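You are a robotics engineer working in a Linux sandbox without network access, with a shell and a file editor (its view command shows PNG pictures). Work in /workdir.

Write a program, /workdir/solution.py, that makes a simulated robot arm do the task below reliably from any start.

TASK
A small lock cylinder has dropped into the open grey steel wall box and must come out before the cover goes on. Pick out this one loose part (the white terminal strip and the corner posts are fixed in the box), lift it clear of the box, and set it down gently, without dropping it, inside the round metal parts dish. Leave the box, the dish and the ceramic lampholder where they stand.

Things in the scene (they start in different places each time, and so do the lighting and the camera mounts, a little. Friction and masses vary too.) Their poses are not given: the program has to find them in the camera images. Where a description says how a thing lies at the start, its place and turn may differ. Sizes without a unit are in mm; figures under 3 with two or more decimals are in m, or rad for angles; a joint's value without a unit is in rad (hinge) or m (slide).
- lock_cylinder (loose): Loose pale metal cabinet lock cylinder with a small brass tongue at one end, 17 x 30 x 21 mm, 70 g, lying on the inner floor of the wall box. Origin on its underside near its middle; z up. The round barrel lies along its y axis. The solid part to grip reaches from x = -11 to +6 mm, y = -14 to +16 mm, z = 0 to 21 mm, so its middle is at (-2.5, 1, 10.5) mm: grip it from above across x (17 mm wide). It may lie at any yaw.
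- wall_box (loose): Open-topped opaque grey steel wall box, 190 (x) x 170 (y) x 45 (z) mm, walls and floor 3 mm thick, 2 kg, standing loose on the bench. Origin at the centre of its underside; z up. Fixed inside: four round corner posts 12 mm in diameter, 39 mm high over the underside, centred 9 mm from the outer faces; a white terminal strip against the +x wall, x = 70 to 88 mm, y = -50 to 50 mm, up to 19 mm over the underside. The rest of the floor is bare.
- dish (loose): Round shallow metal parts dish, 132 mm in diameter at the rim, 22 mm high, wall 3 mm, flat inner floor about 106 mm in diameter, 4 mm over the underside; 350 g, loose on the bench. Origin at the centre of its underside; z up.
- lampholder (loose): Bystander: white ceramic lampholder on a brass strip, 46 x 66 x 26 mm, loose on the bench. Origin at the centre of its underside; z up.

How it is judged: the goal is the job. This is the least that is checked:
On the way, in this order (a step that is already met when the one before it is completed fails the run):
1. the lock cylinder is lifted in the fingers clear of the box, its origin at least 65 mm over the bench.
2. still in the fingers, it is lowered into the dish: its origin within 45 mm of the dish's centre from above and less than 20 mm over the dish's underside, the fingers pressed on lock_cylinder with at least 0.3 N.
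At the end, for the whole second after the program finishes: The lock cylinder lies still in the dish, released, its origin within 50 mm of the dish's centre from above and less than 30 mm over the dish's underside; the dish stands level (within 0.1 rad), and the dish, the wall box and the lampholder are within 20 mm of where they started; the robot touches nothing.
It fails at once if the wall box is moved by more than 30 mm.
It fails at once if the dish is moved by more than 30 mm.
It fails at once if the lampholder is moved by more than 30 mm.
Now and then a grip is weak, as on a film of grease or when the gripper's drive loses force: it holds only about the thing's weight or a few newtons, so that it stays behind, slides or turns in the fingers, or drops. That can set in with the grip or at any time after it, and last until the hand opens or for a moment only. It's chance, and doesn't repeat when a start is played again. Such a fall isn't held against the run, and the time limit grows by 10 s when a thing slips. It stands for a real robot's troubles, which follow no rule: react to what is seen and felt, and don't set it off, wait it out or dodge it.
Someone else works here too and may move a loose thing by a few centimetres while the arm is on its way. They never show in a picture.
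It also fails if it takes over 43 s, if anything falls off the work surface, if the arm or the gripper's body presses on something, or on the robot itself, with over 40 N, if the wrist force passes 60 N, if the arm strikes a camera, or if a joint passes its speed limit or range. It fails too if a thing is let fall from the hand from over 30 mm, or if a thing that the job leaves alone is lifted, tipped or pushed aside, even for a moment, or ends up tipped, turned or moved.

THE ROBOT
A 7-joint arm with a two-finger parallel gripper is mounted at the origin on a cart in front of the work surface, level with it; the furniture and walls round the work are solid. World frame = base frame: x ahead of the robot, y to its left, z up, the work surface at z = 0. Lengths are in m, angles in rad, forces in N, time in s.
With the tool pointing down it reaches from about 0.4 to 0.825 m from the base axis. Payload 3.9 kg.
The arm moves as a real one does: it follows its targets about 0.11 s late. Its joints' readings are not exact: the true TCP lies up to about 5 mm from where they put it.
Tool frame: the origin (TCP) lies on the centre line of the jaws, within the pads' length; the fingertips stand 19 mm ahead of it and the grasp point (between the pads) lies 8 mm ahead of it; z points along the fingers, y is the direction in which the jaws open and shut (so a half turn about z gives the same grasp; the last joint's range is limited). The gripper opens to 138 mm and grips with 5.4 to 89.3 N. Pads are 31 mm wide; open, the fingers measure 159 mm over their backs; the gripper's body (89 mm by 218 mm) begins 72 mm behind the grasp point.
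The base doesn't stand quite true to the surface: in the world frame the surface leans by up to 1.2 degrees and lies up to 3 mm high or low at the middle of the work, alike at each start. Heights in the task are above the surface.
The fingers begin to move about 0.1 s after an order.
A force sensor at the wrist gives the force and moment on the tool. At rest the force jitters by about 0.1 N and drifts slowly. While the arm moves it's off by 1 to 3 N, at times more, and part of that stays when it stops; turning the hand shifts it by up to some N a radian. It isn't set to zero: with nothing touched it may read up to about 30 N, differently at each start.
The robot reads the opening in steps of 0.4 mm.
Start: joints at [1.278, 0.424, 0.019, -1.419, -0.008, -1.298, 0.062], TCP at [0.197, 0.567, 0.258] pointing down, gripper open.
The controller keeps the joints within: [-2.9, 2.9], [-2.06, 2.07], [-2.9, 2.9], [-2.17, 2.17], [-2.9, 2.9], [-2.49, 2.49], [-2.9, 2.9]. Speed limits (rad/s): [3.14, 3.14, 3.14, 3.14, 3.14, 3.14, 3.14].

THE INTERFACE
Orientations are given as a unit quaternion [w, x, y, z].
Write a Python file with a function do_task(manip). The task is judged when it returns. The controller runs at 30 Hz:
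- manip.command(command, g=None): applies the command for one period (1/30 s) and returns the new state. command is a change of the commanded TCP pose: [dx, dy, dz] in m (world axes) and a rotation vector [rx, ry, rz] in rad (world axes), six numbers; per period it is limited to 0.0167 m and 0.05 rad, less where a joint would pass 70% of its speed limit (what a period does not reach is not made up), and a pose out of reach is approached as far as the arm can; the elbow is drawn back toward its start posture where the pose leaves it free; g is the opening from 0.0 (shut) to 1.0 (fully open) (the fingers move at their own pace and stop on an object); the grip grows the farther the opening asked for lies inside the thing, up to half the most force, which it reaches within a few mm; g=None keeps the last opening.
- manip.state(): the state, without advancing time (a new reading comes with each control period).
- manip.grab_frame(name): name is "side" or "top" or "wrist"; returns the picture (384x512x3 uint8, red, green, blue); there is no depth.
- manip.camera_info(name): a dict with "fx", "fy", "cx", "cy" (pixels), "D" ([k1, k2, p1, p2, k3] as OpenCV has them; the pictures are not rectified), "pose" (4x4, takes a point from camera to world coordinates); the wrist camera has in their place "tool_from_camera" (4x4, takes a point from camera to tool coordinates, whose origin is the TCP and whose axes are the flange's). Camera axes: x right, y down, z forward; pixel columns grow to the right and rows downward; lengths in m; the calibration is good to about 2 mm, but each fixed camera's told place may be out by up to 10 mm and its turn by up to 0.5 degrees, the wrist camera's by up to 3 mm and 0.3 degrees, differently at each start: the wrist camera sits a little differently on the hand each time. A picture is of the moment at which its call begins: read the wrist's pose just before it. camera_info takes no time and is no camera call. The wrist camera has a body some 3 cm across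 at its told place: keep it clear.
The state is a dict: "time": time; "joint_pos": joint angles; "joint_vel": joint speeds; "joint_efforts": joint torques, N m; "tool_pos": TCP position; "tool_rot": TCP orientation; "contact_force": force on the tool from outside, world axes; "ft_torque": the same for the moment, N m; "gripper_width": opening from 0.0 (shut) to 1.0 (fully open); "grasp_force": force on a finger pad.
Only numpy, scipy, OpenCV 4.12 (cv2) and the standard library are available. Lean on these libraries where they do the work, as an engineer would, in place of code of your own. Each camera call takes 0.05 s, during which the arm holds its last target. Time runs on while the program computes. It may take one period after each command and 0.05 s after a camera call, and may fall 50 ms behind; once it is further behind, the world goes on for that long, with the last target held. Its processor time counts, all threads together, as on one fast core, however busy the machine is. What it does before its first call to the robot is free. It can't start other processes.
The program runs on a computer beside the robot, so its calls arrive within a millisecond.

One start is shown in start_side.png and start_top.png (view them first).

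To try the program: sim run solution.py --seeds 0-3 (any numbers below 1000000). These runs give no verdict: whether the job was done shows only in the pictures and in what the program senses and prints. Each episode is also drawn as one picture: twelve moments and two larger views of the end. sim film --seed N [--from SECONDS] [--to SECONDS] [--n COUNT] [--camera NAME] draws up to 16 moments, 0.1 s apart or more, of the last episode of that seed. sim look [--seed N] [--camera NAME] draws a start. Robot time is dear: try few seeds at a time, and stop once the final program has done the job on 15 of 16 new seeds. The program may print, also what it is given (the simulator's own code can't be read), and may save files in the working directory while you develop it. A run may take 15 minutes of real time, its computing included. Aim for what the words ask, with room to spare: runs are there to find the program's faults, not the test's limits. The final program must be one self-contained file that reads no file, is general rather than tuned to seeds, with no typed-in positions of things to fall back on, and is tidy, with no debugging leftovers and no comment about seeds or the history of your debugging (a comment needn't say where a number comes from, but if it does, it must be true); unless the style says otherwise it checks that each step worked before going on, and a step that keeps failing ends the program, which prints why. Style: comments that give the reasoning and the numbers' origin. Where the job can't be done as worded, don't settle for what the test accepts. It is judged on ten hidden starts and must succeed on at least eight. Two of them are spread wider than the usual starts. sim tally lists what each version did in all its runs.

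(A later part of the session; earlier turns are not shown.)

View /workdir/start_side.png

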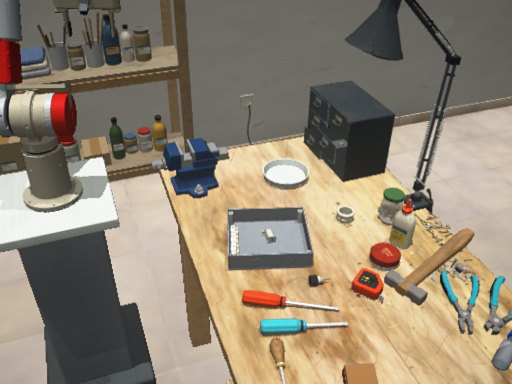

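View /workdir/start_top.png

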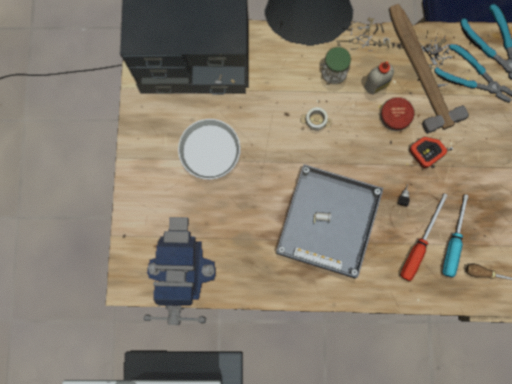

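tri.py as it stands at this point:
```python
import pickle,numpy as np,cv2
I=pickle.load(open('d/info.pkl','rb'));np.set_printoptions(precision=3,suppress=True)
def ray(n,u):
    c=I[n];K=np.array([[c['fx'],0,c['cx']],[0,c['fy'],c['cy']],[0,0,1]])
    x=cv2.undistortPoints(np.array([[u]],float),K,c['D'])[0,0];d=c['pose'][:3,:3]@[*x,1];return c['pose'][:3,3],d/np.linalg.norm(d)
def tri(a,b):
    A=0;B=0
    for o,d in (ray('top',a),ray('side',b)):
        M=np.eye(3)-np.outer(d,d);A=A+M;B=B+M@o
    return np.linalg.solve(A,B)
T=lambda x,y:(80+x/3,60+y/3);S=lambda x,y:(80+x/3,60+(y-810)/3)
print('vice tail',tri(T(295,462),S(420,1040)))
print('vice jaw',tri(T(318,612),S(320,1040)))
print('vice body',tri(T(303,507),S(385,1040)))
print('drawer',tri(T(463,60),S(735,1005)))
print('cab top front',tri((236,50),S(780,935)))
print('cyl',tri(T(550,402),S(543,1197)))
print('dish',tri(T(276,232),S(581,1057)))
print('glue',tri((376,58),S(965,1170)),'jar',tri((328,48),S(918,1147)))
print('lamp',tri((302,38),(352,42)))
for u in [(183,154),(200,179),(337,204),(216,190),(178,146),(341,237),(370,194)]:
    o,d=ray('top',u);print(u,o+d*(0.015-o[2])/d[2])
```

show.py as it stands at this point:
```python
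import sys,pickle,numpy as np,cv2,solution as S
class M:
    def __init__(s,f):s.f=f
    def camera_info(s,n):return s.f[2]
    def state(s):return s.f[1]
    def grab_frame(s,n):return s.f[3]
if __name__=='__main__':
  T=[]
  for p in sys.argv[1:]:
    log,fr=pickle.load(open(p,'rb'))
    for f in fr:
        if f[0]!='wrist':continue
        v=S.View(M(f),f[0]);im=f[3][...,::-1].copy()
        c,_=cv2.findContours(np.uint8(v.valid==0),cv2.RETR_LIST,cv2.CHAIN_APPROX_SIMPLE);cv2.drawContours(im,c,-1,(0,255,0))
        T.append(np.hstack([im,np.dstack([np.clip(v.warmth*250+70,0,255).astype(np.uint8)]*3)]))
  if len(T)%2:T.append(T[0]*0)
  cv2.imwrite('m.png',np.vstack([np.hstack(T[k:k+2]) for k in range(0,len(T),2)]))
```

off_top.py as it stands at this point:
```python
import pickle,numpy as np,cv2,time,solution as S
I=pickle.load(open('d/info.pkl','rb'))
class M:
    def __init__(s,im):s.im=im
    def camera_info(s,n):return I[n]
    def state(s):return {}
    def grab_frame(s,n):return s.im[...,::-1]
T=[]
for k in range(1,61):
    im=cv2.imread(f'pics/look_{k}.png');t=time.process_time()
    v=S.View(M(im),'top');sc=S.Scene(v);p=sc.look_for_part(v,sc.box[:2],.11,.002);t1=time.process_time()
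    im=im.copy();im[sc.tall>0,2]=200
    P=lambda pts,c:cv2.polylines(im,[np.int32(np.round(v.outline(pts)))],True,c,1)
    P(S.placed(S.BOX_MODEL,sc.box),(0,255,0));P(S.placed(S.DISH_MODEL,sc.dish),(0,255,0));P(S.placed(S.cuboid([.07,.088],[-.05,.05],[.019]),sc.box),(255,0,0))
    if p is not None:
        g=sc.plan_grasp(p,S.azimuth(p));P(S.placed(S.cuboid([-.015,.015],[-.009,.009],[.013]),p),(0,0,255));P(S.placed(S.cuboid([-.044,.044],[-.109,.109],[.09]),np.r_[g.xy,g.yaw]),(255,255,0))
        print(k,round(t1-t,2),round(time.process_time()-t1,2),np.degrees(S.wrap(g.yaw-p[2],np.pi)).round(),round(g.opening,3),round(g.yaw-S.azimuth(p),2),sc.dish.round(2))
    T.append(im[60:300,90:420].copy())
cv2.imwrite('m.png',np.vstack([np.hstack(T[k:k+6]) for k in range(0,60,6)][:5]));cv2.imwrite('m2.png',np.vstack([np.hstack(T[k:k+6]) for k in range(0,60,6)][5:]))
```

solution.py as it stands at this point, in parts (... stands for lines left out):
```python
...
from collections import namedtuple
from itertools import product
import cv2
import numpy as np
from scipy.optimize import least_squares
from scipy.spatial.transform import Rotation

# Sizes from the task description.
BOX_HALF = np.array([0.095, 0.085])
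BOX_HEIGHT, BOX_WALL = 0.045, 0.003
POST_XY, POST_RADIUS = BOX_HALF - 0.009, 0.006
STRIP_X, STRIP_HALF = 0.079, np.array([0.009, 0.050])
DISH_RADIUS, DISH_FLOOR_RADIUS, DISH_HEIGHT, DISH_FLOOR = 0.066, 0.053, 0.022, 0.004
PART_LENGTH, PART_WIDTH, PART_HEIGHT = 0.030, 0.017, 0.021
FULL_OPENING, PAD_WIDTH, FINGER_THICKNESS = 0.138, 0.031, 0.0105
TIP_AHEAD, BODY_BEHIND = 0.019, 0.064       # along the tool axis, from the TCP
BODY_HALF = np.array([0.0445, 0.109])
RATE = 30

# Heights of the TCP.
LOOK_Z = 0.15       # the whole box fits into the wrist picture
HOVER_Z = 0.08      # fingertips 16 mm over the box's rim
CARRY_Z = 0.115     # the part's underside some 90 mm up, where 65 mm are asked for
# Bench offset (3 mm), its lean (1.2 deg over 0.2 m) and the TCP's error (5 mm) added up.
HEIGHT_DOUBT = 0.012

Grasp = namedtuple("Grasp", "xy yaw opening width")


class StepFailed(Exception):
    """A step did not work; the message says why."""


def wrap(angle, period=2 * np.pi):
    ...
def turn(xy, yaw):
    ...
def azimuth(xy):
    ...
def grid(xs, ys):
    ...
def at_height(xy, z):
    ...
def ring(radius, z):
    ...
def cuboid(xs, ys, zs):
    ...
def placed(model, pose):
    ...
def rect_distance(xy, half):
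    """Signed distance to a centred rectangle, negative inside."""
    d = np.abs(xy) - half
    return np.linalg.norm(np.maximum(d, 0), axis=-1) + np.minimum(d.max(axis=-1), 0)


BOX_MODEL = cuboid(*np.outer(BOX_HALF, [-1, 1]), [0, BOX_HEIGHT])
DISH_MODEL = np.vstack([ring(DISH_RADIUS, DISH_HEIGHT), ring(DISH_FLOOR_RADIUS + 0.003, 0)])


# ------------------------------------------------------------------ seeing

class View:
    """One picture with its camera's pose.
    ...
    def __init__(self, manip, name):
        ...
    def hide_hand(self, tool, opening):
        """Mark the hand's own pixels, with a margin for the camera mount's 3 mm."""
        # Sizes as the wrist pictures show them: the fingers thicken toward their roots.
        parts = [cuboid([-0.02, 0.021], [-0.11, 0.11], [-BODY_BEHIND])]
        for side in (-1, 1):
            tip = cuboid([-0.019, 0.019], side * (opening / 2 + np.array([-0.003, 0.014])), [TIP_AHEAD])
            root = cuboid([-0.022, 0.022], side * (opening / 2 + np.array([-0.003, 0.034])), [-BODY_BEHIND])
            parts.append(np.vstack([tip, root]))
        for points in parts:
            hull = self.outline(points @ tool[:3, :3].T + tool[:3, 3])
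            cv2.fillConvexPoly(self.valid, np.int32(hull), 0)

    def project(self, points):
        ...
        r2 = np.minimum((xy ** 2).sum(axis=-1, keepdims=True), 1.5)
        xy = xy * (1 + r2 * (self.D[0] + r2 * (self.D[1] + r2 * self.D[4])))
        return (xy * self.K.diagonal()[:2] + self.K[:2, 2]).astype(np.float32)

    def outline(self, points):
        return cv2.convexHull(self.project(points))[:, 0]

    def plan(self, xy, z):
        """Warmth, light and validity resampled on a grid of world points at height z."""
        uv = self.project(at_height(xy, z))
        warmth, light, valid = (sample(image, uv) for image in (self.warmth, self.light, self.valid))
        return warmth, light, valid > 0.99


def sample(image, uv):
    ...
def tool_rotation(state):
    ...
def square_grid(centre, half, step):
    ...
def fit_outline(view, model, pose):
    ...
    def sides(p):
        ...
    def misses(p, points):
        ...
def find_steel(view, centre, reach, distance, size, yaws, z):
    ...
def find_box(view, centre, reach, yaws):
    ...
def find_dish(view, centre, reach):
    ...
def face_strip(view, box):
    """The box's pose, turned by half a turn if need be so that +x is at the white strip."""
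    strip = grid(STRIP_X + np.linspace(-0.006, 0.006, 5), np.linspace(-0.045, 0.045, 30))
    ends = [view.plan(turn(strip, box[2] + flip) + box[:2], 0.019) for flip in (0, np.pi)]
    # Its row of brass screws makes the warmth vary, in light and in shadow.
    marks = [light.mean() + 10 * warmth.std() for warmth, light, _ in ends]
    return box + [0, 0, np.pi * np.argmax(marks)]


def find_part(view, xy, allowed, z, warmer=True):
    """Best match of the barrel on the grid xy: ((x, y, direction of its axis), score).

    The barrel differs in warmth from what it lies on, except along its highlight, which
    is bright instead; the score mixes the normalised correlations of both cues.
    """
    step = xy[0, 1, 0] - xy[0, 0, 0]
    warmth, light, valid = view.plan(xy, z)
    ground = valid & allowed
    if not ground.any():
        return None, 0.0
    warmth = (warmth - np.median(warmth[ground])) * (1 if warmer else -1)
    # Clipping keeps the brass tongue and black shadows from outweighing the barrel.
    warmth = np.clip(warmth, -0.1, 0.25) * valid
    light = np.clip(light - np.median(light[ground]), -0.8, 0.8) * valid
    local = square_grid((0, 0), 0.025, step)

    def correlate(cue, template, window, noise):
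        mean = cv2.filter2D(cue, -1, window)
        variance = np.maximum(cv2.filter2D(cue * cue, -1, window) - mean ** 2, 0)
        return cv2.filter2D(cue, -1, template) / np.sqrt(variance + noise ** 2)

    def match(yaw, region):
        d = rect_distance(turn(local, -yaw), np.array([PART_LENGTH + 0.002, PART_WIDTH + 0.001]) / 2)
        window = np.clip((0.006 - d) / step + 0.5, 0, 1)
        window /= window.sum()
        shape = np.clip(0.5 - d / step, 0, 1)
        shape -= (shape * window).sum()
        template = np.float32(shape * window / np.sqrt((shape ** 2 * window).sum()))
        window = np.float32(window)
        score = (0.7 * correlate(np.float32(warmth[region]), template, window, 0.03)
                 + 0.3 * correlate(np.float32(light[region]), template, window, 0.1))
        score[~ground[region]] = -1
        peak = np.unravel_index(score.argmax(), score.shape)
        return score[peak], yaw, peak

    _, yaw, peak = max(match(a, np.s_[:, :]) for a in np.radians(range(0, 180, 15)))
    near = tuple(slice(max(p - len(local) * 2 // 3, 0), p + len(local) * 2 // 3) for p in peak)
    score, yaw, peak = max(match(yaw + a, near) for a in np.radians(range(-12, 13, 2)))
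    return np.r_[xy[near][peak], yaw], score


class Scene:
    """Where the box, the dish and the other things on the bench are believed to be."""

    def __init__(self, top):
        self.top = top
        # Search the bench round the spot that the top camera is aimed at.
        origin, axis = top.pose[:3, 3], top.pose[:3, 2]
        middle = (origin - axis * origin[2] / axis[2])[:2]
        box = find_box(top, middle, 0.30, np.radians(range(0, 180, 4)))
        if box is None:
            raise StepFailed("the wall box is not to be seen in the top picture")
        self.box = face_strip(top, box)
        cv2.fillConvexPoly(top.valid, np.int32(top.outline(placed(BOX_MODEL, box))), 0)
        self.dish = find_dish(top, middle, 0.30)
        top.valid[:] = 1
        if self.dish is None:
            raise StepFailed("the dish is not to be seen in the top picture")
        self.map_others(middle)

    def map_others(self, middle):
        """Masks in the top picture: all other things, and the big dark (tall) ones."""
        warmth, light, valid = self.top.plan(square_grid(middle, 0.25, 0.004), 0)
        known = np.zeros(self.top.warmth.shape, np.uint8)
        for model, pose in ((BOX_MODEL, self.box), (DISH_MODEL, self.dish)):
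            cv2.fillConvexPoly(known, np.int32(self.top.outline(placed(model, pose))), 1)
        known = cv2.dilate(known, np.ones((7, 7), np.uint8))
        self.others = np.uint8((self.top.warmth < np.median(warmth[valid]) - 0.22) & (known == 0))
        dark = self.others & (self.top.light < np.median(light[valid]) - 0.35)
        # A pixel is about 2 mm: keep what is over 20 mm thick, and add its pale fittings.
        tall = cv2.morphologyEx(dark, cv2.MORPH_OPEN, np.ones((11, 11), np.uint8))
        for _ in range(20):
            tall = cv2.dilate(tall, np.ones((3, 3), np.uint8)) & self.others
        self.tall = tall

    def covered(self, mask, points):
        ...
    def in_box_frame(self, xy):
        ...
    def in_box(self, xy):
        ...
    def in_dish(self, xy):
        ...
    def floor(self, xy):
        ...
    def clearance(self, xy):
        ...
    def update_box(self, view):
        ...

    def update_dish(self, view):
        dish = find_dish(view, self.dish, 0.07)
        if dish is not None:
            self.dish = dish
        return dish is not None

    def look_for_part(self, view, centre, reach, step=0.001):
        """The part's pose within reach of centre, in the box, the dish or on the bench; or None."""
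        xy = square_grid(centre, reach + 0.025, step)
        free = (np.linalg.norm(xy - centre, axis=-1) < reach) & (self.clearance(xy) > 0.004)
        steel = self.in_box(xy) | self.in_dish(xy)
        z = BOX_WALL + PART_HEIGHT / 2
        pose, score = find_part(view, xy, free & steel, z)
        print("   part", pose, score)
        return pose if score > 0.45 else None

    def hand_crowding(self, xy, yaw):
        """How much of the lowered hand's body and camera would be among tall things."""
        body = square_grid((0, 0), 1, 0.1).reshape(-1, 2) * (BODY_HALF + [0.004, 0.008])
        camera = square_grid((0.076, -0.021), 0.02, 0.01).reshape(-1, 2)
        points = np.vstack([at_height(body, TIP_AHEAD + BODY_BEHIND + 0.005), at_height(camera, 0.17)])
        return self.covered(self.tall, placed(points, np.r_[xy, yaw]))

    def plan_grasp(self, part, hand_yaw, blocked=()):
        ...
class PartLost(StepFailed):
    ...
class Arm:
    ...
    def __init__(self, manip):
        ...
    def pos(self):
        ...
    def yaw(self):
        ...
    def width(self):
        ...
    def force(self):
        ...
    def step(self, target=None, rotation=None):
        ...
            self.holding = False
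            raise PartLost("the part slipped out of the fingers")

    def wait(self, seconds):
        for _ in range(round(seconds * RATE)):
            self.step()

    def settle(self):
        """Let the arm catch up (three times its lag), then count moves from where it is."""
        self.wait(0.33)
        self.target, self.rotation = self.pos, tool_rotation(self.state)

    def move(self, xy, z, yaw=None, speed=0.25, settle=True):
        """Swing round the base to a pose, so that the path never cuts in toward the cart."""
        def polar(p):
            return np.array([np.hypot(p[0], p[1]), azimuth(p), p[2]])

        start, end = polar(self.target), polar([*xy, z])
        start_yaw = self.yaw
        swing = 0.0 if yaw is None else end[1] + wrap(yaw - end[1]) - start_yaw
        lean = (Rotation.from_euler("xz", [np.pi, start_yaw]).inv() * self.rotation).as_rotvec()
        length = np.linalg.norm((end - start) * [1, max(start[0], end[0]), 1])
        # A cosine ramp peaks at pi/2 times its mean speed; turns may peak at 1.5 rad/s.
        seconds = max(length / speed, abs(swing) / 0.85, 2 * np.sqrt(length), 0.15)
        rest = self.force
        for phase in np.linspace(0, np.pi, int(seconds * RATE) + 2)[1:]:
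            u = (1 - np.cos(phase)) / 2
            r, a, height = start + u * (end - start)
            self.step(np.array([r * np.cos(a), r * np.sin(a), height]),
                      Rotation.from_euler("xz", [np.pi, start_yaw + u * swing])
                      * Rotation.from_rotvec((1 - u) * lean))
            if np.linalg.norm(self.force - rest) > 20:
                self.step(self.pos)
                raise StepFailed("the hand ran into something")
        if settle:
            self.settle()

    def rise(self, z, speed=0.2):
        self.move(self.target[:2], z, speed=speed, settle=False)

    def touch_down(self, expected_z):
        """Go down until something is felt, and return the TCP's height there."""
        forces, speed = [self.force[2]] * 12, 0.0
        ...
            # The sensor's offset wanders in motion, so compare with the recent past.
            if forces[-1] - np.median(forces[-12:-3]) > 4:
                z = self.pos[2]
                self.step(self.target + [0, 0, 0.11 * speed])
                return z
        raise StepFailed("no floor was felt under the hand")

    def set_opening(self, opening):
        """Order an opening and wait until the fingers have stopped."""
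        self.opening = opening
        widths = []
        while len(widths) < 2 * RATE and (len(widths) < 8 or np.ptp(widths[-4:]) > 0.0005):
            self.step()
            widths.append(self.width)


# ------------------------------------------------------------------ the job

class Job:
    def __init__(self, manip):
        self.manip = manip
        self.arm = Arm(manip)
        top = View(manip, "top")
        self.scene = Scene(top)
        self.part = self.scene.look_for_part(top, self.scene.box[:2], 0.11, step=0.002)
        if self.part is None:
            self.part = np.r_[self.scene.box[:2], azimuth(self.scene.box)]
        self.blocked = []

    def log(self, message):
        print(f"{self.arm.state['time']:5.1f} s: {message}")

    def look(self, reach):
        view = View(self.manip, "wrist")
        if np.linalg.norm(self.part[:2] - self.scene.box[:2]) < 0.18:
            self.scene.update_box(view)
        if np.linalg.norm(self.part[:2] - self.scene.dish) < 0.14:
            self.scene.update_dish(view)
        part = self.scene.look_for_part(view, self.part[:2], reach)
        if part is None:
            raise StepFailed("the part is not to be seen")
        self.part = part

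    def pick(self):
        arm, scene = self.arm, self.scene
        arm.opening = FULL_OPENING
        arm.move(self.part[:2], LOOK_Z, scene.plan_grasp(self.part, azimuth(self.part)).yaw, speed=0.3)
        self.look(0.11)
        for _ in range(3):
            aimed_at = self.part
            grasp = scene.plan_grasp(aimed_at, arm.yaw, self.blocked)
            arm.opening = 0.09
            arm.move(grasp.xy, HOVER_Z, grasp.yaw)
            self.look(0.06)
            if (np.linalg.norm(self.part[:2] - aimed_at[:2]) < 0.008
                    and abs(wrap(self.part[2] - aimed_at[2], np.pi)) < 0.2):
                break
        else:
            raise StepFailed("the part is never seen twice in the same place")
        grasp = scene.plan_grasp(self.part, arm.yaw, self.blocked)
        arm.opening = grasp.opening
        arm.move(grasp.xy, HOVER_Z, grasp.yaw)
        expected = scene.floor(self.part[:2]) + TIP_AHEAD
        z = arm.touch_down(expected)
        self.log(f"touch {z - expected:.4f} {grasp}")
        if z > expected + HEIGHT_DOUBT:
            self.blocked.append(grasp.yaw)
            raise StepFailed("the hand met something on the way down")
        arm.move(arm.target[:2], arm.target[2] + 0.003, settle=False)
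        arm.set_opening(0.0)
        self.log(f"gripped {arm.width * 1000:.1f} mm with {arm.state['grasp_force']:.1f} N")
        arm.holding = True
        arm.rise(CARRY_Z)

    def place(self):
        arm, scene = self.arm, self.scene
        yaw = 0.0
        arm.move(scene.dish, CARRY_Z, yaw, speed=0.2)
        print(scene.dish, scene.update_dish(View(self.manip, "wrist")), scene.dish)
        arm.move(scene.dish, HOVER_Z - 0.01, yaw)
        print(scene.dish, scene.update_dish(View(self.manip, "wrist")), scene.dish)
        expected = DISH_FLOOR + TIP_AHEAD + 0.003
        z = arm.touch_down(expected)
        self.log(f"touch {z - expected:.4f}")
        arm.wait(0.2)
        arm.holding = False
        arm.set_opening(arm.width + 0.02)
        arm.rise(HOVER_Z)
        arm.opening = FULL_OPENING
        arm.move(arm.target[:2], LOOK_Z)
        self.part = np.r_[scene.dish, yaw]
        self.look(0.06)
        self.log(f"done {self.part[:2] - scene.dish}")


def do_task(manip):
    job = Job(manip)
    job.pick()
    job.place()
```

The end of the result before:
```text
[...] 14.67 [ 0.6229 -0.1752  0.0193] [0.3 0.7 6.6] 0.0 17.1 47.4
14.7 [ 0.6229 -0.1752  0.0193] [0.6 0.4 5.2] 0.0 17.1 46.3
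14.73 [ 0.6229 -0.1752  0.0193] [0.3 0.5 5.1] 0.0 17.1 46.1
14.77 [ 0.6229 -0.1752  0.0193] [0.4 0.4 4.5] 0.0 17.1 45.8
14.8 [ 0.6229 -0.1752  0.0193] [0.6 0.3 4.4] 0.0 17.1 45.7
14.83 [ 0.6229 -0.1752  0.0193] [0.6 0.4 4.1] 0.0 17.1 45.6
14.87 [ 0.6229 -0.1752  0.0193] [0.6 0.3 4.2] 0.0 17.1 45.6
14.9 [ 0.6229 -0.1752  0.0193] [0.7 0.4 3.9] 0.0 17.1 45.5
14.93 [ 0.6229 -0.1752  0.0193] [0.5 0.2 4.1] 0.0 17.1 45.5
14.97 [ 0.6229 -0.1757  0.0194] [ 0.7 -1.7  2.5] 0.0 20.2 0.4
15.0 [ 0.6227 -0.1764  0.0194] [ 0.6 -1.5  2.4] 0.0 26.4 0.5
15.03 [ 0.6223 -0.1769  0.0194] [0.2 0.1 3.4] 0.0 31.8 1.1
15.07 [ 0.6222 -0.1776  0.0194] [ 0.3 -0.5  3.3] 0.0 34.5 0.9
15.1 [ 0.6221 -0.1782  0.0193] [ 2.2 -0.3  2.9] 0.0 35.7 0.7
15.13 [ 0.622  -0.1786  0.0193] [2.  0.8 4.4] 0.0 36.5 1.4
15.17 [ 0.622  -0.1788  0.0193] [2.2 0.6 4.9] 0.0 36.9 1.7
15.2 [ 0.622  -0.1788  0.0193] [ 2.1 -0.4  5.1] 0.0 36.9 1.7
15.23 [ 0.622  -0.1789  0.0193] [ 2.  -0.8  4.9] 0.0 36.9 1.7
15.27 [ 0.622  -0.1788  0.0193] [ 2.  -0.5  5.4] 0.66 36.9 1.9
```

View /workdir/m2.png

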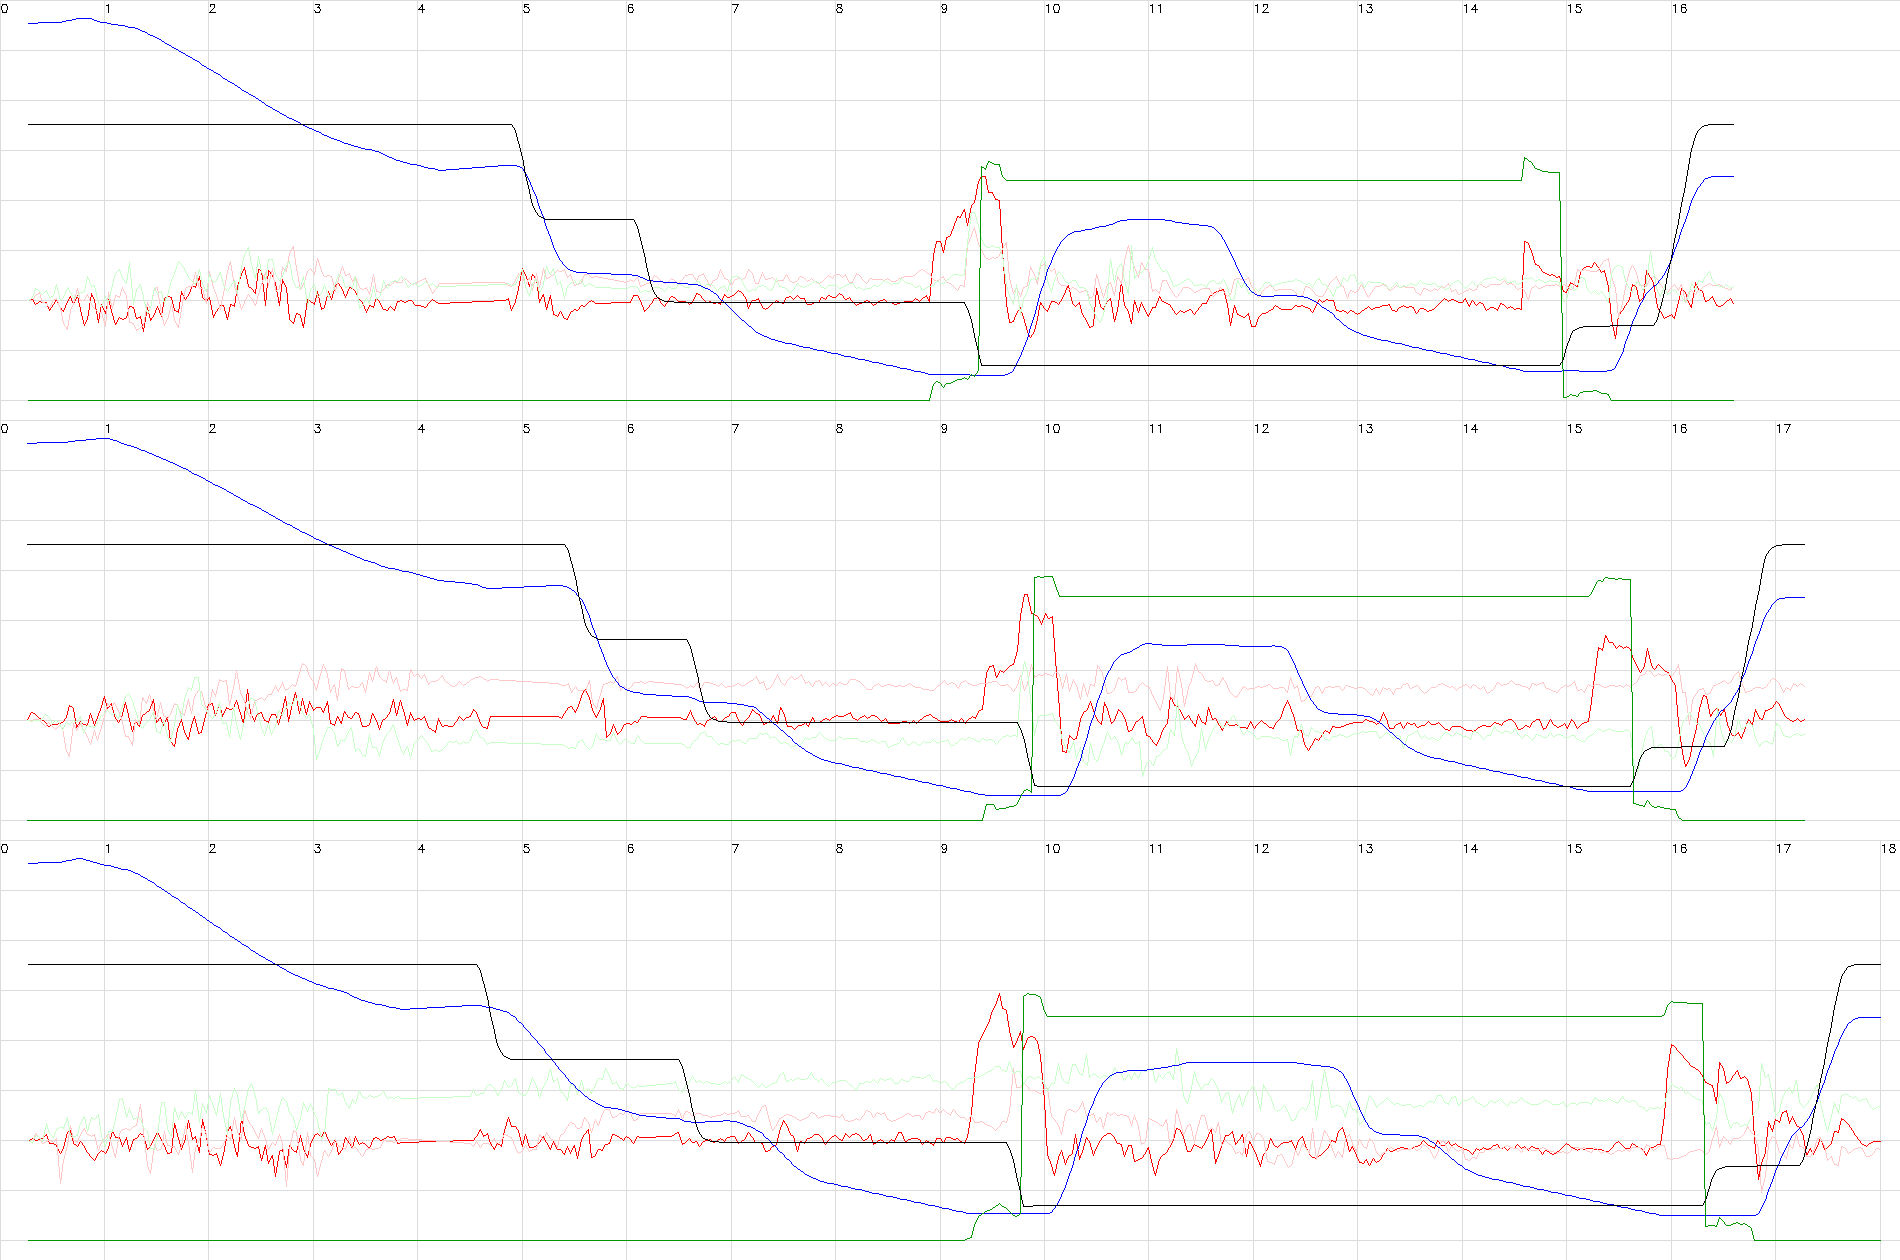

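```bash
cd /workdir; cat > plot2.py <<'E'
import sys,pickle,numpy as np,cv2
T=[]
for p in sys.argv[1:]:
    log,_=pickle.load(open(p,'rb'));im=np.full((420,1900,3),255,np.uint8)
    t=np.array([l[0]['time'] for l in log]);P=np.array([l[0]['tool_pos'] for l in log]);C=np.cumsum([l[1][:3] for l in log],0)+[.197,.567,.258]
    Cl=np.array([np.interp(t-.11+1/30,t,C[:,i]) for i in range(3)]).T
    E=(P-Cl)*1000;X=t/max(t[-1],18)*1880
    for k in range(int(t[-1])+1):x=int(k/max(t[-1],18)*1880);cv2.line(im,(x,0),(x,420),(220,220,220));cv2.putText(im,str(k),(x,12),0,.4,(0,0,0))
    for y in range(0,420,50):cv2.line(im,(0,y),(1900,y),(220,220,220) if y!=200 else (0,0,0))
    for Y,c in ((200-E[:,0]*10,(0,0,255)),(200-E[:,1]*10,(0,150,0)),(200-E[:,2]*10,(255,0,0)),(400-P[:,2]*1000,(0,0,0))):
        cv2.polylines(im,[np.int32(np.c_[X,Y])],False,c)
    T.append(im)
cv2.imwrite('m2.png',np.vstack(T))
E
python3 plot2.py d/rec_*
```

View /workdir/m2.png

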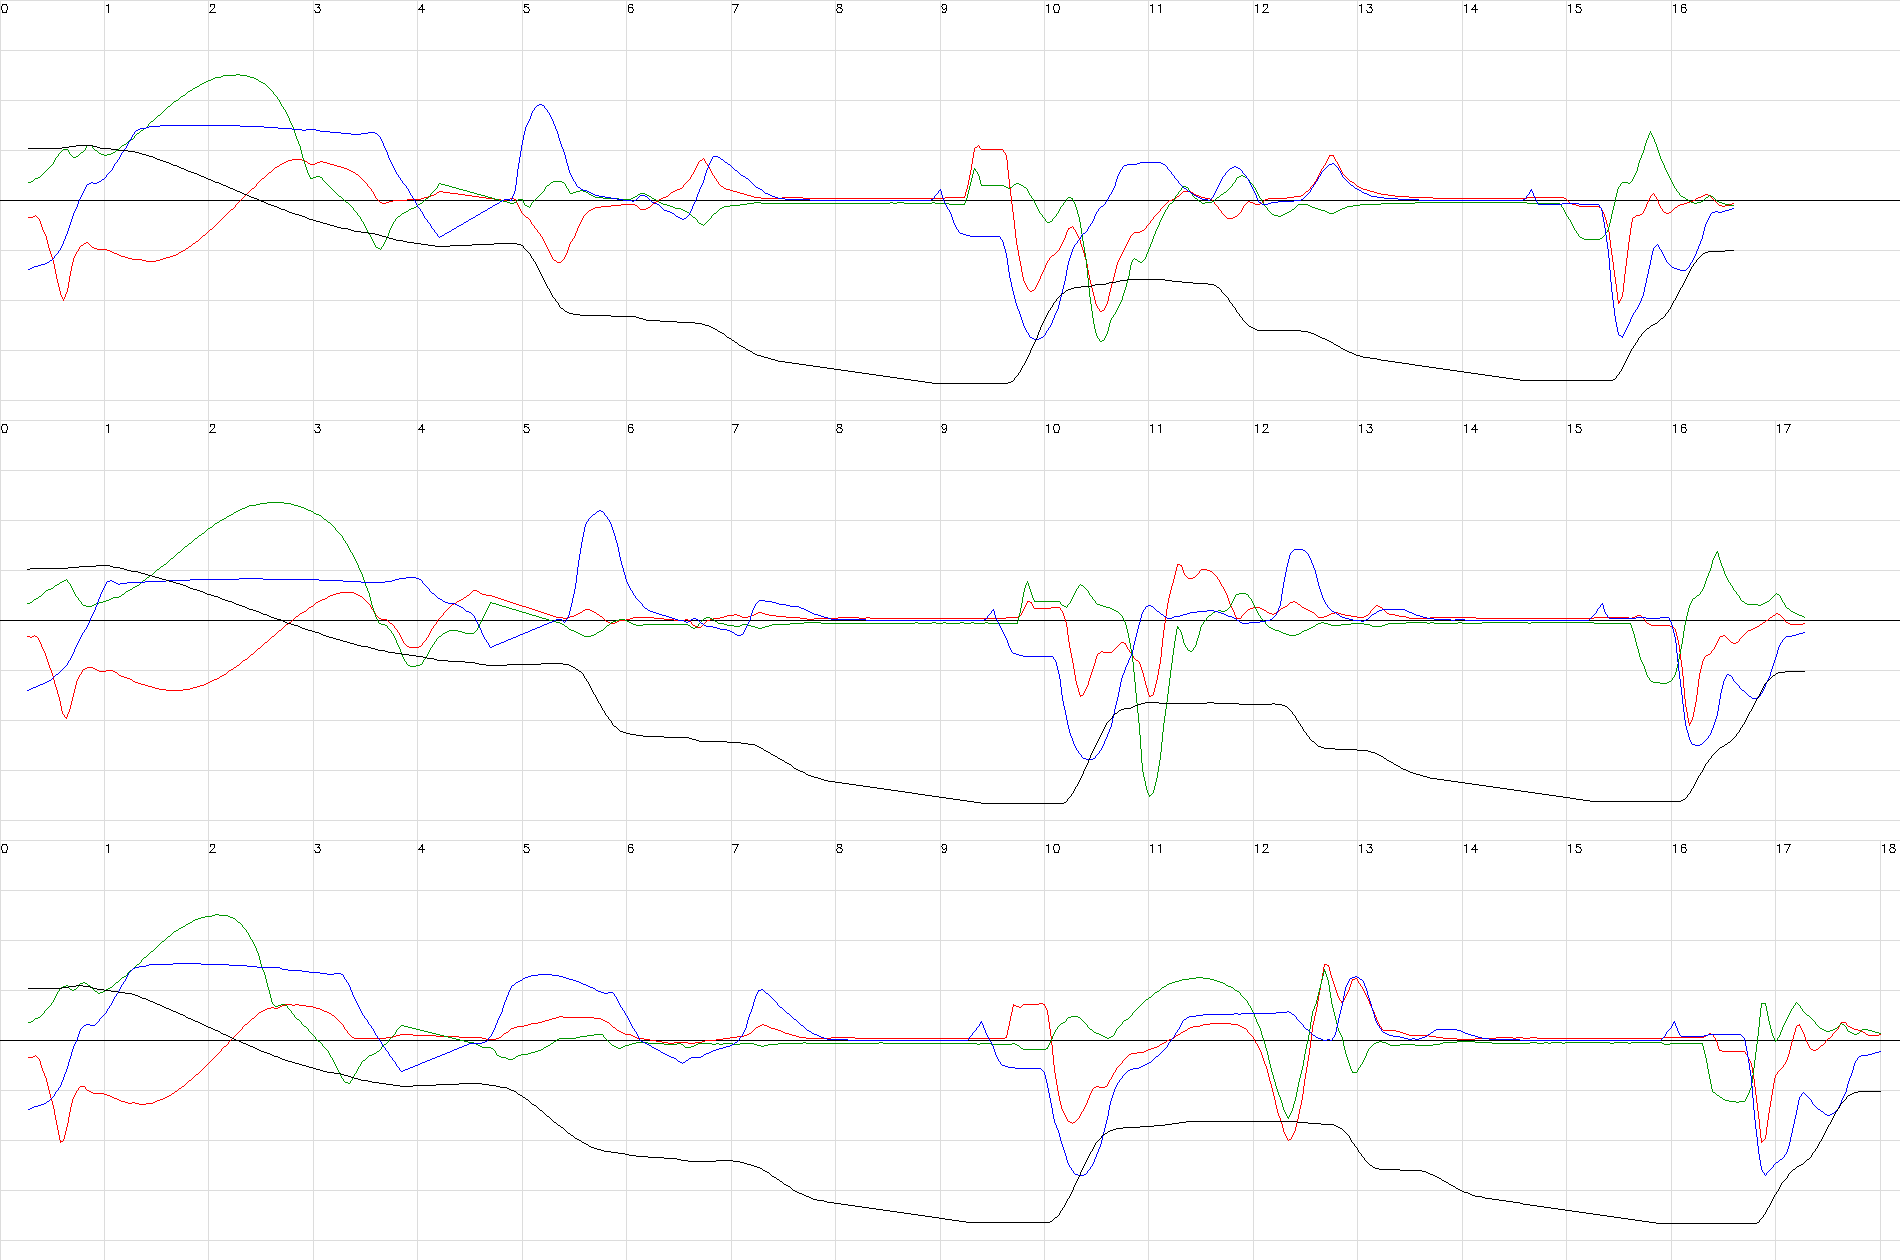

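```bash
cd /workdir; cat >> tri.py <<'E'
print('shade centre',tri((302,2),(1388-1024,28)))
for u in [(1358-1024,25),(1416-1024,40)]:
    o,d=ray('side',u);print(o+d*(-0.32-o[1])/d[1])
for u in [(1300-1024,430-384+35),(1302-1024,520-384)]:
    o,d=ray('side',u);print('body',o+d*(-0.35-o[1])/d[1])
E
python3 tri.py | tail -5; python3 - <<'E'
import pickle,glob,numpy as np,cv2
T=[]
for p in sorted(glob.glob('d/rec_*')):
    log,fr=pickle.load(open(p,'rb'))
    for f in (fr[2],fr[-1]):
        c=cv2.GaussianBlur(f[3][140:280,150:300].astype(np.float32),(0,0),.7);L=np.log(c+4)
        g=lambda a:cv2.resize(np.clip(a,0,255).astype(np.uint8),None,fx=2,fy=2)
        T.append(np.vstack([g(c[...,::-1]),g(np.dstack([(L[...,0]-L[...,2])*400+60]*3)),g(np.dstack([(L[...,0]-L[...,1])*800+60]*3))]))
cv2.imwrite('m.png',np.hstack(T))
E
```

View /workdir/m.png

```text
shade centre [ 0.738 -0.316  0.415]
[ 0.667 -0.32   0.437]
[ 0.825 -0.32   0.378]
body [ 0.518 -0.35   0.351]
body [ 0.525 -0.35   0.216]
```

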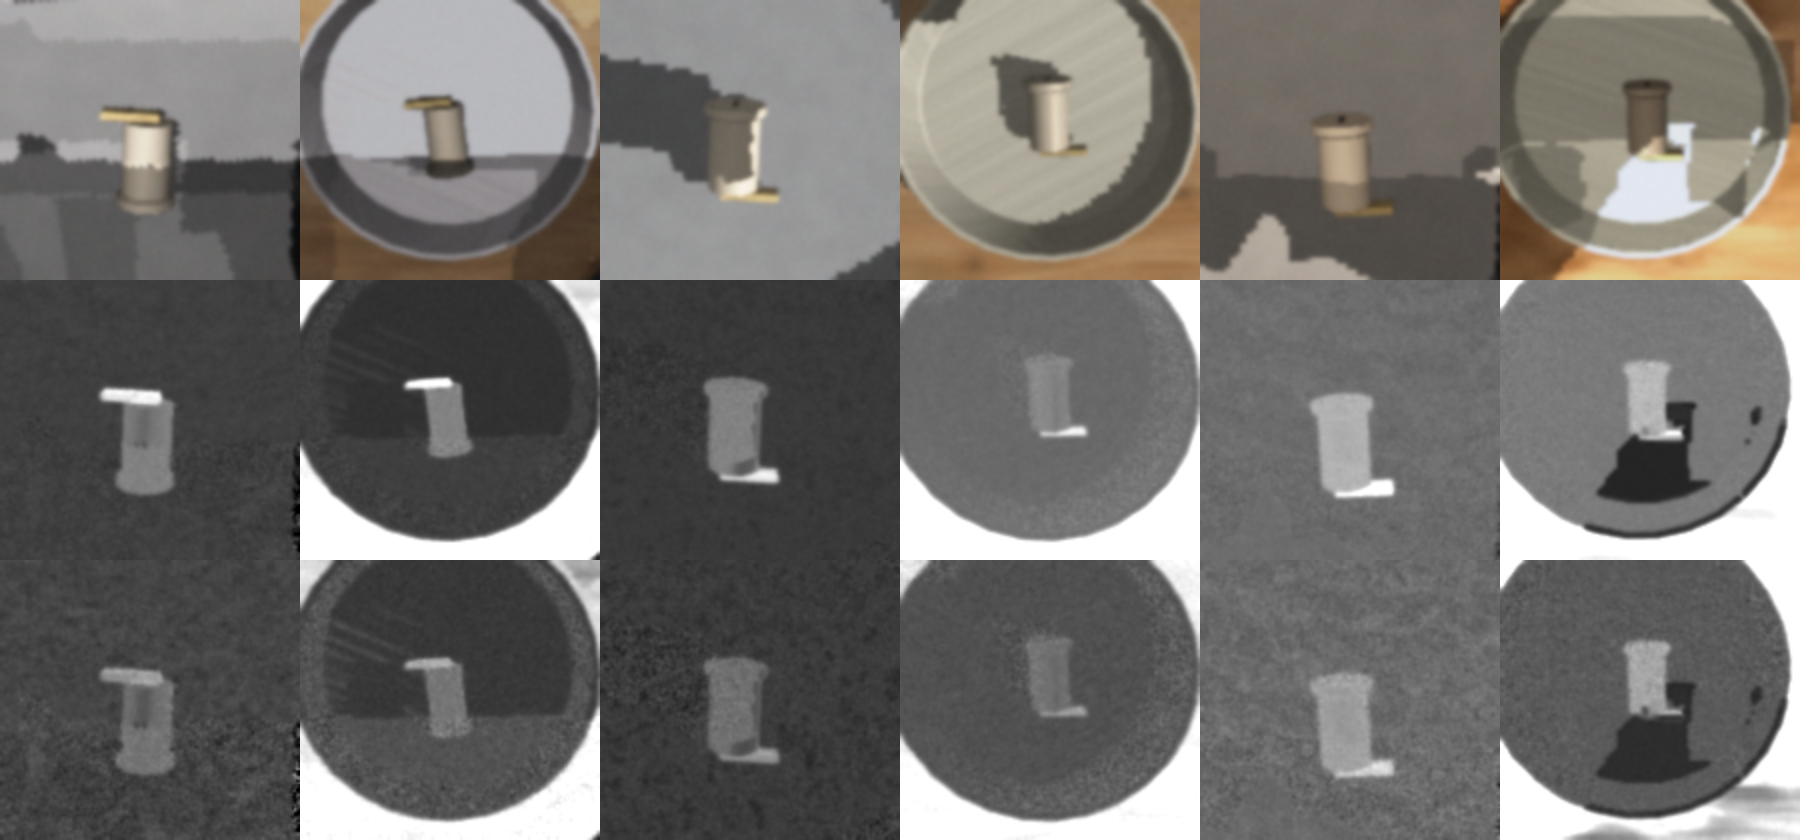

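```bash
cd /workdir; python3 - <<'E'
s=open('solution.py').read()
def between(a,b,new):
    global s
    i=s.index(a);j=s.index(b,i) if b else len(s);s=s[:i]+new+s[j:]
between('def find_part(','class Scene:','''def match_barrel(view, cue, allowed, centre, reach):
    """Best match of the barrel's shape in a cue picture: (score, (x, y, axis direction)).

    The cue runs from 0 (background) to 1 (barrel); the score is a normalised correlation.
    allowed tells for bench points whether the part's middle can be there.
    """
    def search(centre, reach, step, yaws):
        local = square_grid((0, 0), 0.024, step)
        xy = square_grid(centre, reach + 0.024, step)
        inner = xy[len(local) // 2:-(len(local) // 2), len(local) // 2:-(len(local) // 2)]
        plan = sample(cue, view.project(at_height(xy, BOX_WALL + PART_HEIGHT / 2)))
        possible, results = allowed(inner), []
        for yaw in yaws:
            d = rect_distance(turn(local, -yaw), np.array([PART_LENGTH + 0.001, PART_WIDTH + 0.001]) / 2)
            window = np.float32(np.clip((0.006 - d) / step + 0.5, 0, 1))
            window /= window.sum()
            shape = np.float32(np.clip(0.5 - d / step, 0, 1))
            shape -= (shape * window).sum()
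            shape /= np.sqrt((shape ** 2 * window).sum())
            mean, square, overlap = (cv2.matchTemplate(image, kernel, cv2.TM_CCORR) for image, kernel in
                                     ((plan, window), (plan ** 2, window), (plan, shape * window)))
            # The added variance keeps faint patterns, such as wood grain, from scoring.
            score = possible * overlap / np.sqrt(np.maximum(square - mean ** 2, 0) + 0.04)
            peak = np.unravel_index(score.argmax(), score.shape)
            results.append((score[peak], *inner[peak], yaw))
        score, *pose = max(results)
        return score, np.array(pose)

    _, rough = search(centre, reach, 0.002, np.radians(range(0, 180, 15)))
    return search(rough[:2], 0.004, 0.001, rough[2] + np.radians(range(-12, 13, 2)))


''')
between('    def look_for_part','    def hand_crowding','''    def find_part(self, view, centre, reach):
        """The part's (x, y, axis direction) within reach of centre, or None.

        It is looked for in the box and the dish, where it is warmer than the steel,
        and then on the bench, where it is cooler than the wood.
        """
        def on_bench(xy):
            others = sample(self.others, self.top.project(at_height(xy, 0.01)))
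            return ~self.in_box(xy) & ~self.in_dish(xy) & (others == 0)

        seen = view.valid > 0
        box, dish = placed(BOX_MODEL, self.box), placed(DISH_MODEL, self.dish)
        grounds = [(self.in_box, view.mask(box, -2) & ~view.mask(placed(STRIP_MODEL, self.box), 2)),
                   (self.in_dish, view.mask(dish, -2)),
                   (on_bench, ~view.mask(box, 2) & ~view.mask(dish, 2))]
        for region, pixels in grounds:
            pixels = pixels & seen
            if pixels.sum() < 500 or not region(square_grid(centre, reach, 0.005)).any():
                continue
            if region is on_bench:
                wood = cv2.medianBlur(np.uint8(np.clip(view.warmth, 0, 1.25) * 200), 101) / 200
                cue = (wood - view.warmth - 0.05) / 0.15
            else:
                # The barrel is 0.08 to 0.25 warmer than steel, but its highlight is only brighter.
                cue = np.maximum((view.warmth - np.percentile(view.warmth[pixels], 70) - 0.01) / 0.07,
                                 (view.light - np.percentile(view.light[pixels], 93) - 0.15) / 0.2)
            score, pose = match_barrel(view, np.float32(np.clip(cue, 0, 1) * pixels),
                                       lambda xy: region(xy) & (self.clearance(xy) > 0.002), centre, reach)
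            print("    part", region.__name__, pose, score)
            if score > 0.55:
                return pose
        return None

''')
s=s.replace('''    def plan(self, xy, z):''','''    def mask(self, points, grow=0):
        """The silhouette of a convex body, grown (or shrunk) by some pixels."""
        hull = np.int32(np.round(self.outline(points)))
        mask = cv2.fillConvexPoly(np.zeros(self.warmth.shape, np.uint8), hull, 1)
        kernel = np.ones((2 * abs(grow) + 1,) * 2, np.uint8)
        return (cv2.dilate if grow > 0 else cv2.erode)(mask, kernel) > 0

    def plan(self, xy, z):''')
s=s.replace('''            hull = self.outline(points @ tool[:3, :3].T + tool[:3, 3])
            cv2.fillConvexPoly(self.valid, np.int32(hull), 0)''','''            self.valid[self.mask(points @ tool[:3, :3].T + tool[:3, 3])] = 0''')
s=s.replace('''        cv2.fillConvexPoly(top.valid, np.int32(top.outline(placed(BOX_MODEL, box))), 0)''','''        top.valid[top.mask(placed(BOX_MODEL, box))] = 0       # the box is not the dish''')
between('        known = np.zeros(','        dark = self','''        known = self.top.mask(placed(BOX_MODEL, self.box), 3) | self.top.mask(placed(DISH_MODEL, self.dish), 3)
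        self.others = np.uint8((self.top.warmth < np.median(warmth[valid]) - 0.22) & ~known)
''')
s=s.replace('''DISH_MODEL = np''','''STRIP_MODEL = cuboid(*np.outer(STRIP_HALF, [-1, 1]), [BOX_WALL, STRIP_HEIGHT]) + [STRIP_X, 0, 0]
DISH_MODEL = np''').replace("STRIP_X, STRIP_HALF = 0.079, np.array([0.009, 0.050])","STRIP_X, STRIP_HALF, STRIP_HEIGHT = 0.079, np.array([0.009, 0.050]), 0.019").replace("+ box[:2], 0.019)","+ box[:2], STRIP_HEIGHT)")
between('    def settle(self)','    def move(','''    def resync(self):
        """Count moves from the measured pose. At rest the arm converges on its command."""
        self.target, self.rotation = self.pos, tool_rotation(self.state)

''')
s=s.replace('''        if settle:
            self.settle()''','''        if settle:
            self.wait(0.3)      # about three times the arm's lag''')
between('    def rise(self','    def set_opening','''    def rise(self, z):
        """Go straight up. Joint friction pulls a brisk start 10 mm aside, so start slowly."""
        for _ in range(8):
            self.step(self.target + [0, 0, 0.04 / RATE])
        self.move(self.target[:2], max(z, self.target[2]), settle=False)

    def touch_down(self, expected_z, doubt, back_off):
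        """Go down until something is felt, ease off again, and return the TCP's height there."""
        forces, speed = [self.force[2]] * 12, 0.0
        # The sensor's offset wanders in motion, so compare with the recent past.
        while forces[-1] - np.median(forces[-12:-3]) < (3 if speed < 0.03 else 6):
            if self.pos[2] < expected_z - doubt - 0.006:
                raise StepFailed("no floor was felt under the hand")
            # Creep where contact is due: the arm runs on for 0.11 s after a stop.
            speed = min(speed + 0.01, np.clip(5 * (self.target[2] - expected_z - doubt), 0.018, 0.07))
            self.step(self.target - [0, 0, speed / RATE])
            forces.append(self.force[2])
        z, free = self.pos[2], np.median(forces[-12:-3])
        # Joint friction keeps the hand pressed down until the command is some 10 mm higher.
        self.step(np.r_[self.target[:2], z + 0.003])
        while self.force[2] > free + 1 and self.pos[2] < z + 0.0005 and self.target[2] < z + 0.014:
            self.step(self.target + [0, 0, 0.001])
        self.step(np.r_[self.target[:2], z + back_off])
        self.wait(0.15)
        return z

''')
between('class Job:',None,'''class Job:
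    def __init__(self, manip):
        self.manip = manip
        self.arm = Arm(manip)
        top = View(manip, "top")
        self.scene = Scene(top)
        # The top camera only aims the first look; failing that, the box's middle will do.
        self.part = self.scene.find_part(top, self.scene.box[:2], 0.08)
        if self.part is None:
            self.part = np.r_[self.scene.box[:2], azimuth(self.scene.box)]
        self.blocked = []       # hand yaws at which the way down was barred
        self.touched = None     # (xy, height of the bench) at the last touch of a floor

    def log(self, message):
        print(f"{self.arm.state['time']:5.1f} s: {message}")

    def bench_height(self, xy):
        """The bench's expected height at xy, and how far that may be out."""
        if self.touched is None:
            return 0.0, HEIGHT_DOUBT
        where, height = self.touched
        return height, 0.004 + BENCH_LEAN * np.linalg.norm(xy - where)

    def look(self, reach):
        """Update the scene from the wrist camera; True if the part is seen below the hand."""
        view, here = View(self.manip, "wrist"), self.arm.pos[:2]
        if np.linalg.norm(here - self.scene.box[:2]) < 0.2:
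            self.scene.update_box(view)
        if np.linalg.norm(here - self.scene.dish) < 0.16:
            self.scene.update_dish(view)
        part = self.scene.find_part(view, here, reach)
        if part is not None:
            self.part = part
        return part is not None

    def approach(self):
        """Swing in from the start, over the vice and inside the lamp's shade."""
        inward = min(1, 0.55 / np.linalg.norm(self.part[:2]))
        yaw = self.scene.plan_grasp(self.part, azimuth(self.part)).yaw
        self.arm.move(self.part[:2] * inward, LOOK_Z + 0.03, yaw, speed=0.3, settle=False)

    def search(self):
        """Look down where the part was last, then wherever else it may have rolled."""
        arm, scene, last = self.arm, self.scene, self.part[:2]
        arm.opening = FULL_OPENING
        if arm.target[2] < CARRY_Z - 0.005:
            arm.rise(CARRY_Z)
        places = sorted([scene.box[:2], scene.dish, (scene.box[:2] + scene.dish) / 2],
                        key=lambda xy: np.linalg.norm(xy - last))
        # Each new yaw moves the camera, which then sees behind other walls.
        for xy, yaw in zip([last] + places, [None, 0.7, -1.2, -0.3]):
            arm.move(xy, LOOK_Z, yaw if yaw is None else azimuth(xy) + yaw)
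            if self.look(0.13):
                return
        raise StepFailed("the part is not to be seen")

    def line_up(self):
        """Hover over the part until it is seen where the hand was sent: it may be moved meanwhile."""
        arm, scene = self.arm, self.scene
        for _ in range(3):
            aimed_at = self.part
            grasp = scene.plan_grasp(aimed_at, arm.yaw, self.blocked)
            arm.opening = 0.09      # the fingers stay out of the camera's way
            if scene.hand_crowding(grasp.xy, arm.yaw) > 0:
                arm.move(grasp.xy, LOOK_Z, grasp.yaw, settle=False)
            arm.move(grasp.xy, HOVER_Z, grasp.yaw)
            if not self.look(0.06):
                self.search()
            elif (np.linalg.norm(self.part[:2] - aimed_at[:2]) < 0.008
                    and abs(wrap(self.part[2] - aimed_at[2], np.pi)) < 0.2):
                grasp = scene.plan_grasp(self.part, arm.yaw, self.blocked)
                arm.wait(0.1)
                arm.resync()
                arm.opening = grasp.opening
                arm.move(grasp.xy, HOVER_Z, grasp.yaw, settle=False)
                return grasp
        raise StepFailed("the part is never seen twice in the same place")

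    def pick(self):
        arm = self.arm
        grasp = self.line_up()
        tips_on_floor = self.scene.floor(self.part[:2]) + TIP_AHEAD
        bench, doubt = self.bench_height(grasp.xy)
        z = arm.touch_down(bench + tips_on_floor, doubt, back_off=TIP_GAP)
        self.log(f"touch {z - tips_on_floor:.4f} {grasp}")
        if z > bench + tips_on_floor + doubt:
            self.blocked.append(grasp.yaw)
            raise StepFailed("the hand met something on the way down")
        self.touched = grasp.xy, z - tips_on_floor
        arm.set_opening(0.0)
        self.log(f"gripped {arm.width * 1000:.1f} mm with {arm.state['grasp_force']:.0f} N")
        if not PART_WIDTH - 0.003 < arm.width < PART_LENGTH + 0.008:
            arm.set_opening(grasp.opening)
            raise StepFailed("the fingers did not close on the part")
        arm.holding = True
        arm.rise(CARRY_Z)

    def place(self):
        arm, scene = self.arm, self.scene
        yaw = min(azimuth(scene.dish) + np.linspace(-1.6, 1.6, 17),
                  key=lambda a: abs(a - arm.yaw) + 300 * scene.hand_crowding(scene.dish, a))
        arm.move(scene.dish, CARRY_Z, yaw, speed=0.2)
        # The dish may be moved meanwhile, so it is looked at again from lower down.
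        for z in (HOVER_Z, HOVER_Z - 0.01):
            if not scene.update_dish(View(self.manip, "wrist")):
                raise StepFailed("the dish is not to be seen")
            arm.move(scene.dish, z, yaw, settle=False)
        part_on_floor = DISH_FLOOR + TIP_AHEAD + TIP_GAP
        bench, doubt = self.bench_height(scene.dish)
        z = arm.touch_down(bench + part_on_floor, doubt, back_off=0.0005)
        self.log(f"touch {z - part_on_floor:.4f}")
        arm.holding = False
        arm.set_opening(arm.width + 0.024)
        self.part = np.r_[scene.dish, yaw]
        arm.rise(CARRY_Z)
        return z < bench + part_on_floor + doubt

    def run(self):
        self.approach()
        self.search()
        for _ in range(4):
            try:
                self.pick()
                set_down = self.place()
            except StepFailed as trouble:
                self.log(trouble)
                set_down = False
                self.part = np.r_[self.arm.pos[:2], self.arm.yaw]
            self.search()
            if set_down and np.linalg.norm(self.part[:2] - self.scene.dish) < 0.045:
                self.log(f"done {self.part[:2] - self.scene.dish}")
                return
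        raise StepFailed("four tries have failed")


def do_task(manip):
    try:
        Job(manip).run()
    except StepFailed as trouble:
        print(f"Giving up: {trouble}.")
''')
s=s.replace("HEIGHT_DOUBT = 0.012\n","HEIGHT_DOUBT = 0.012\nBENCH_LEAN = np.radians(1.2)\nTIP_GAP = 0.003     # fingertips over the floor while gripping; the barrel's axis is 10.5 mm up\n").replace("CARRY_Z = 0.115     # the part's underside some 90","CARRY_Z = 0.12      # the part's underside some 95")
open('solution.py','w').write(s)
E
sed -i 's/sc.look_for_part(v,sc.box\[:2\],.11,.002)/sc.find_part(v,sc.box[:2],.08)/' off_top.py; python3 off_top.py | grep -a part | awk '{print $2,$NF}' | sort -k2 | head -12
cat > off_w.py <<'E'
import sys,pickle,time,numpy as np,cv2,solution as S
from show import M
T=[]
for p in sys.argv[1:]:
    log,fr=pickle.load(open(p,'rb'));sc=S.Scene(S.View(M(fr[0]),'top'));print(p)
    for f in fr[1:]:
        t=time.process_time();v=S.View(M(f),f[0]);here=f[1]['tool_pos'][:2]
        b=sc.update_box(v) if np.linalg.norm(here-sc.box[:2])<.2 else None
        d=sc.update_dish(v) if np.linalg.norm(here-sc.dish)<.16 else None
        if f[1]['gripper_width']<.3:continue
        q=sc.find_part(v,here,.13 if f[1]['tool_pos'][2]>.12 else .06);print(len(T),round(f[1]['time'],1),b,d,round(time.process_time()-t,2))
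        im=f[3][...,::-1].copy();P=lambda pts,c:cv2.polylines(im,[np.int32(np.round(v.outline(pts)))],True,c,1)
        P(S.placed(S.BOX_MODEL,sc.box),(0,255,0));P(S.placed(S.DISH_MODEL,sc.dish),(0,255,0));P(S.placed(S.STRIP_MODEL,sc.box),(255,0,0))
        if q is not None:P(S.placed(S.cuboid([-.016,.016],[-.01,.01],[.013]),q),(0,0,255))
        cv2.putText(im,f"{len(T)} {p[6:-4]} {f[1]['time']:.1f}",(5,315),0,.5,(255,255,255));T.append(im[:320])
while len(T)%4:T.append(T[0]*0)
cv2.imwrite('m.png',np.vstack([np.hstack(T[k:k+4]) for k in range(0,len(T),4)]))
E
python3 off_w.py d/rec_*
```

```text
on_bench 0.0
in_box 0.4730375
in_box 0.61017865
in_box 0.64123124
in_box 0.6461652
in_box 0.6588567
in_box 0.66997737
in_box 0.6862689
in_box 0.68849593
in_box 0.69242835
in_box 0.6927459
in_box 0.69388735
d/rec_2_5914.pkl
    part in_box [ 0.50516669 -0.31039968  2.19911486] 0.7679774
0 4.2 True None 0.05
    part in_box [ 0.50428331 -0.31183553  2.23402144] 0.73567384
1 5.7 True None 0.04
    part in_box [ 0.54926204 -0.26340438  2.47836754] 0.11020128
    part in_dish [ 0.60926204 -0.17040438  0.06981317] 0.7380974
2 16.6 False True 0.09
d/rec_3_5593.pkl
    part in_box [ 0.5251052  -0.38074236  2.84488668] 0.74620646
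3 4.7 True None 0.06
    part in_box [ 0.52603358 -0.38103004  2.84488668] 0.7436812
4 6.2 True None 0.05
    part in_box [ 0.5542298  -0.2906019   1.76278254] 0.2837077
    part in_dish [ 0.5392298  -0.1696019   0.10471976] 0.5901027
5 17.3 None True 0.07
d/rec_4_4313.pkl
    part in_box [ 0.51596797 -0.19253213  1.6406095 ] 0.74484676
6 3.8 True None 0.06
    part in_box [ 0.51661888 -0.19411129  1.71042267] 0.7207814
7 6.1 True None 0.04
    part in_box [ 0.55028365 -0.29720107  2.28638132] 0.17784245
    part in_dish [ 0.43428365 -0.40920107  0.        ] 0.7798765
8 18.0 None True 0.08
```

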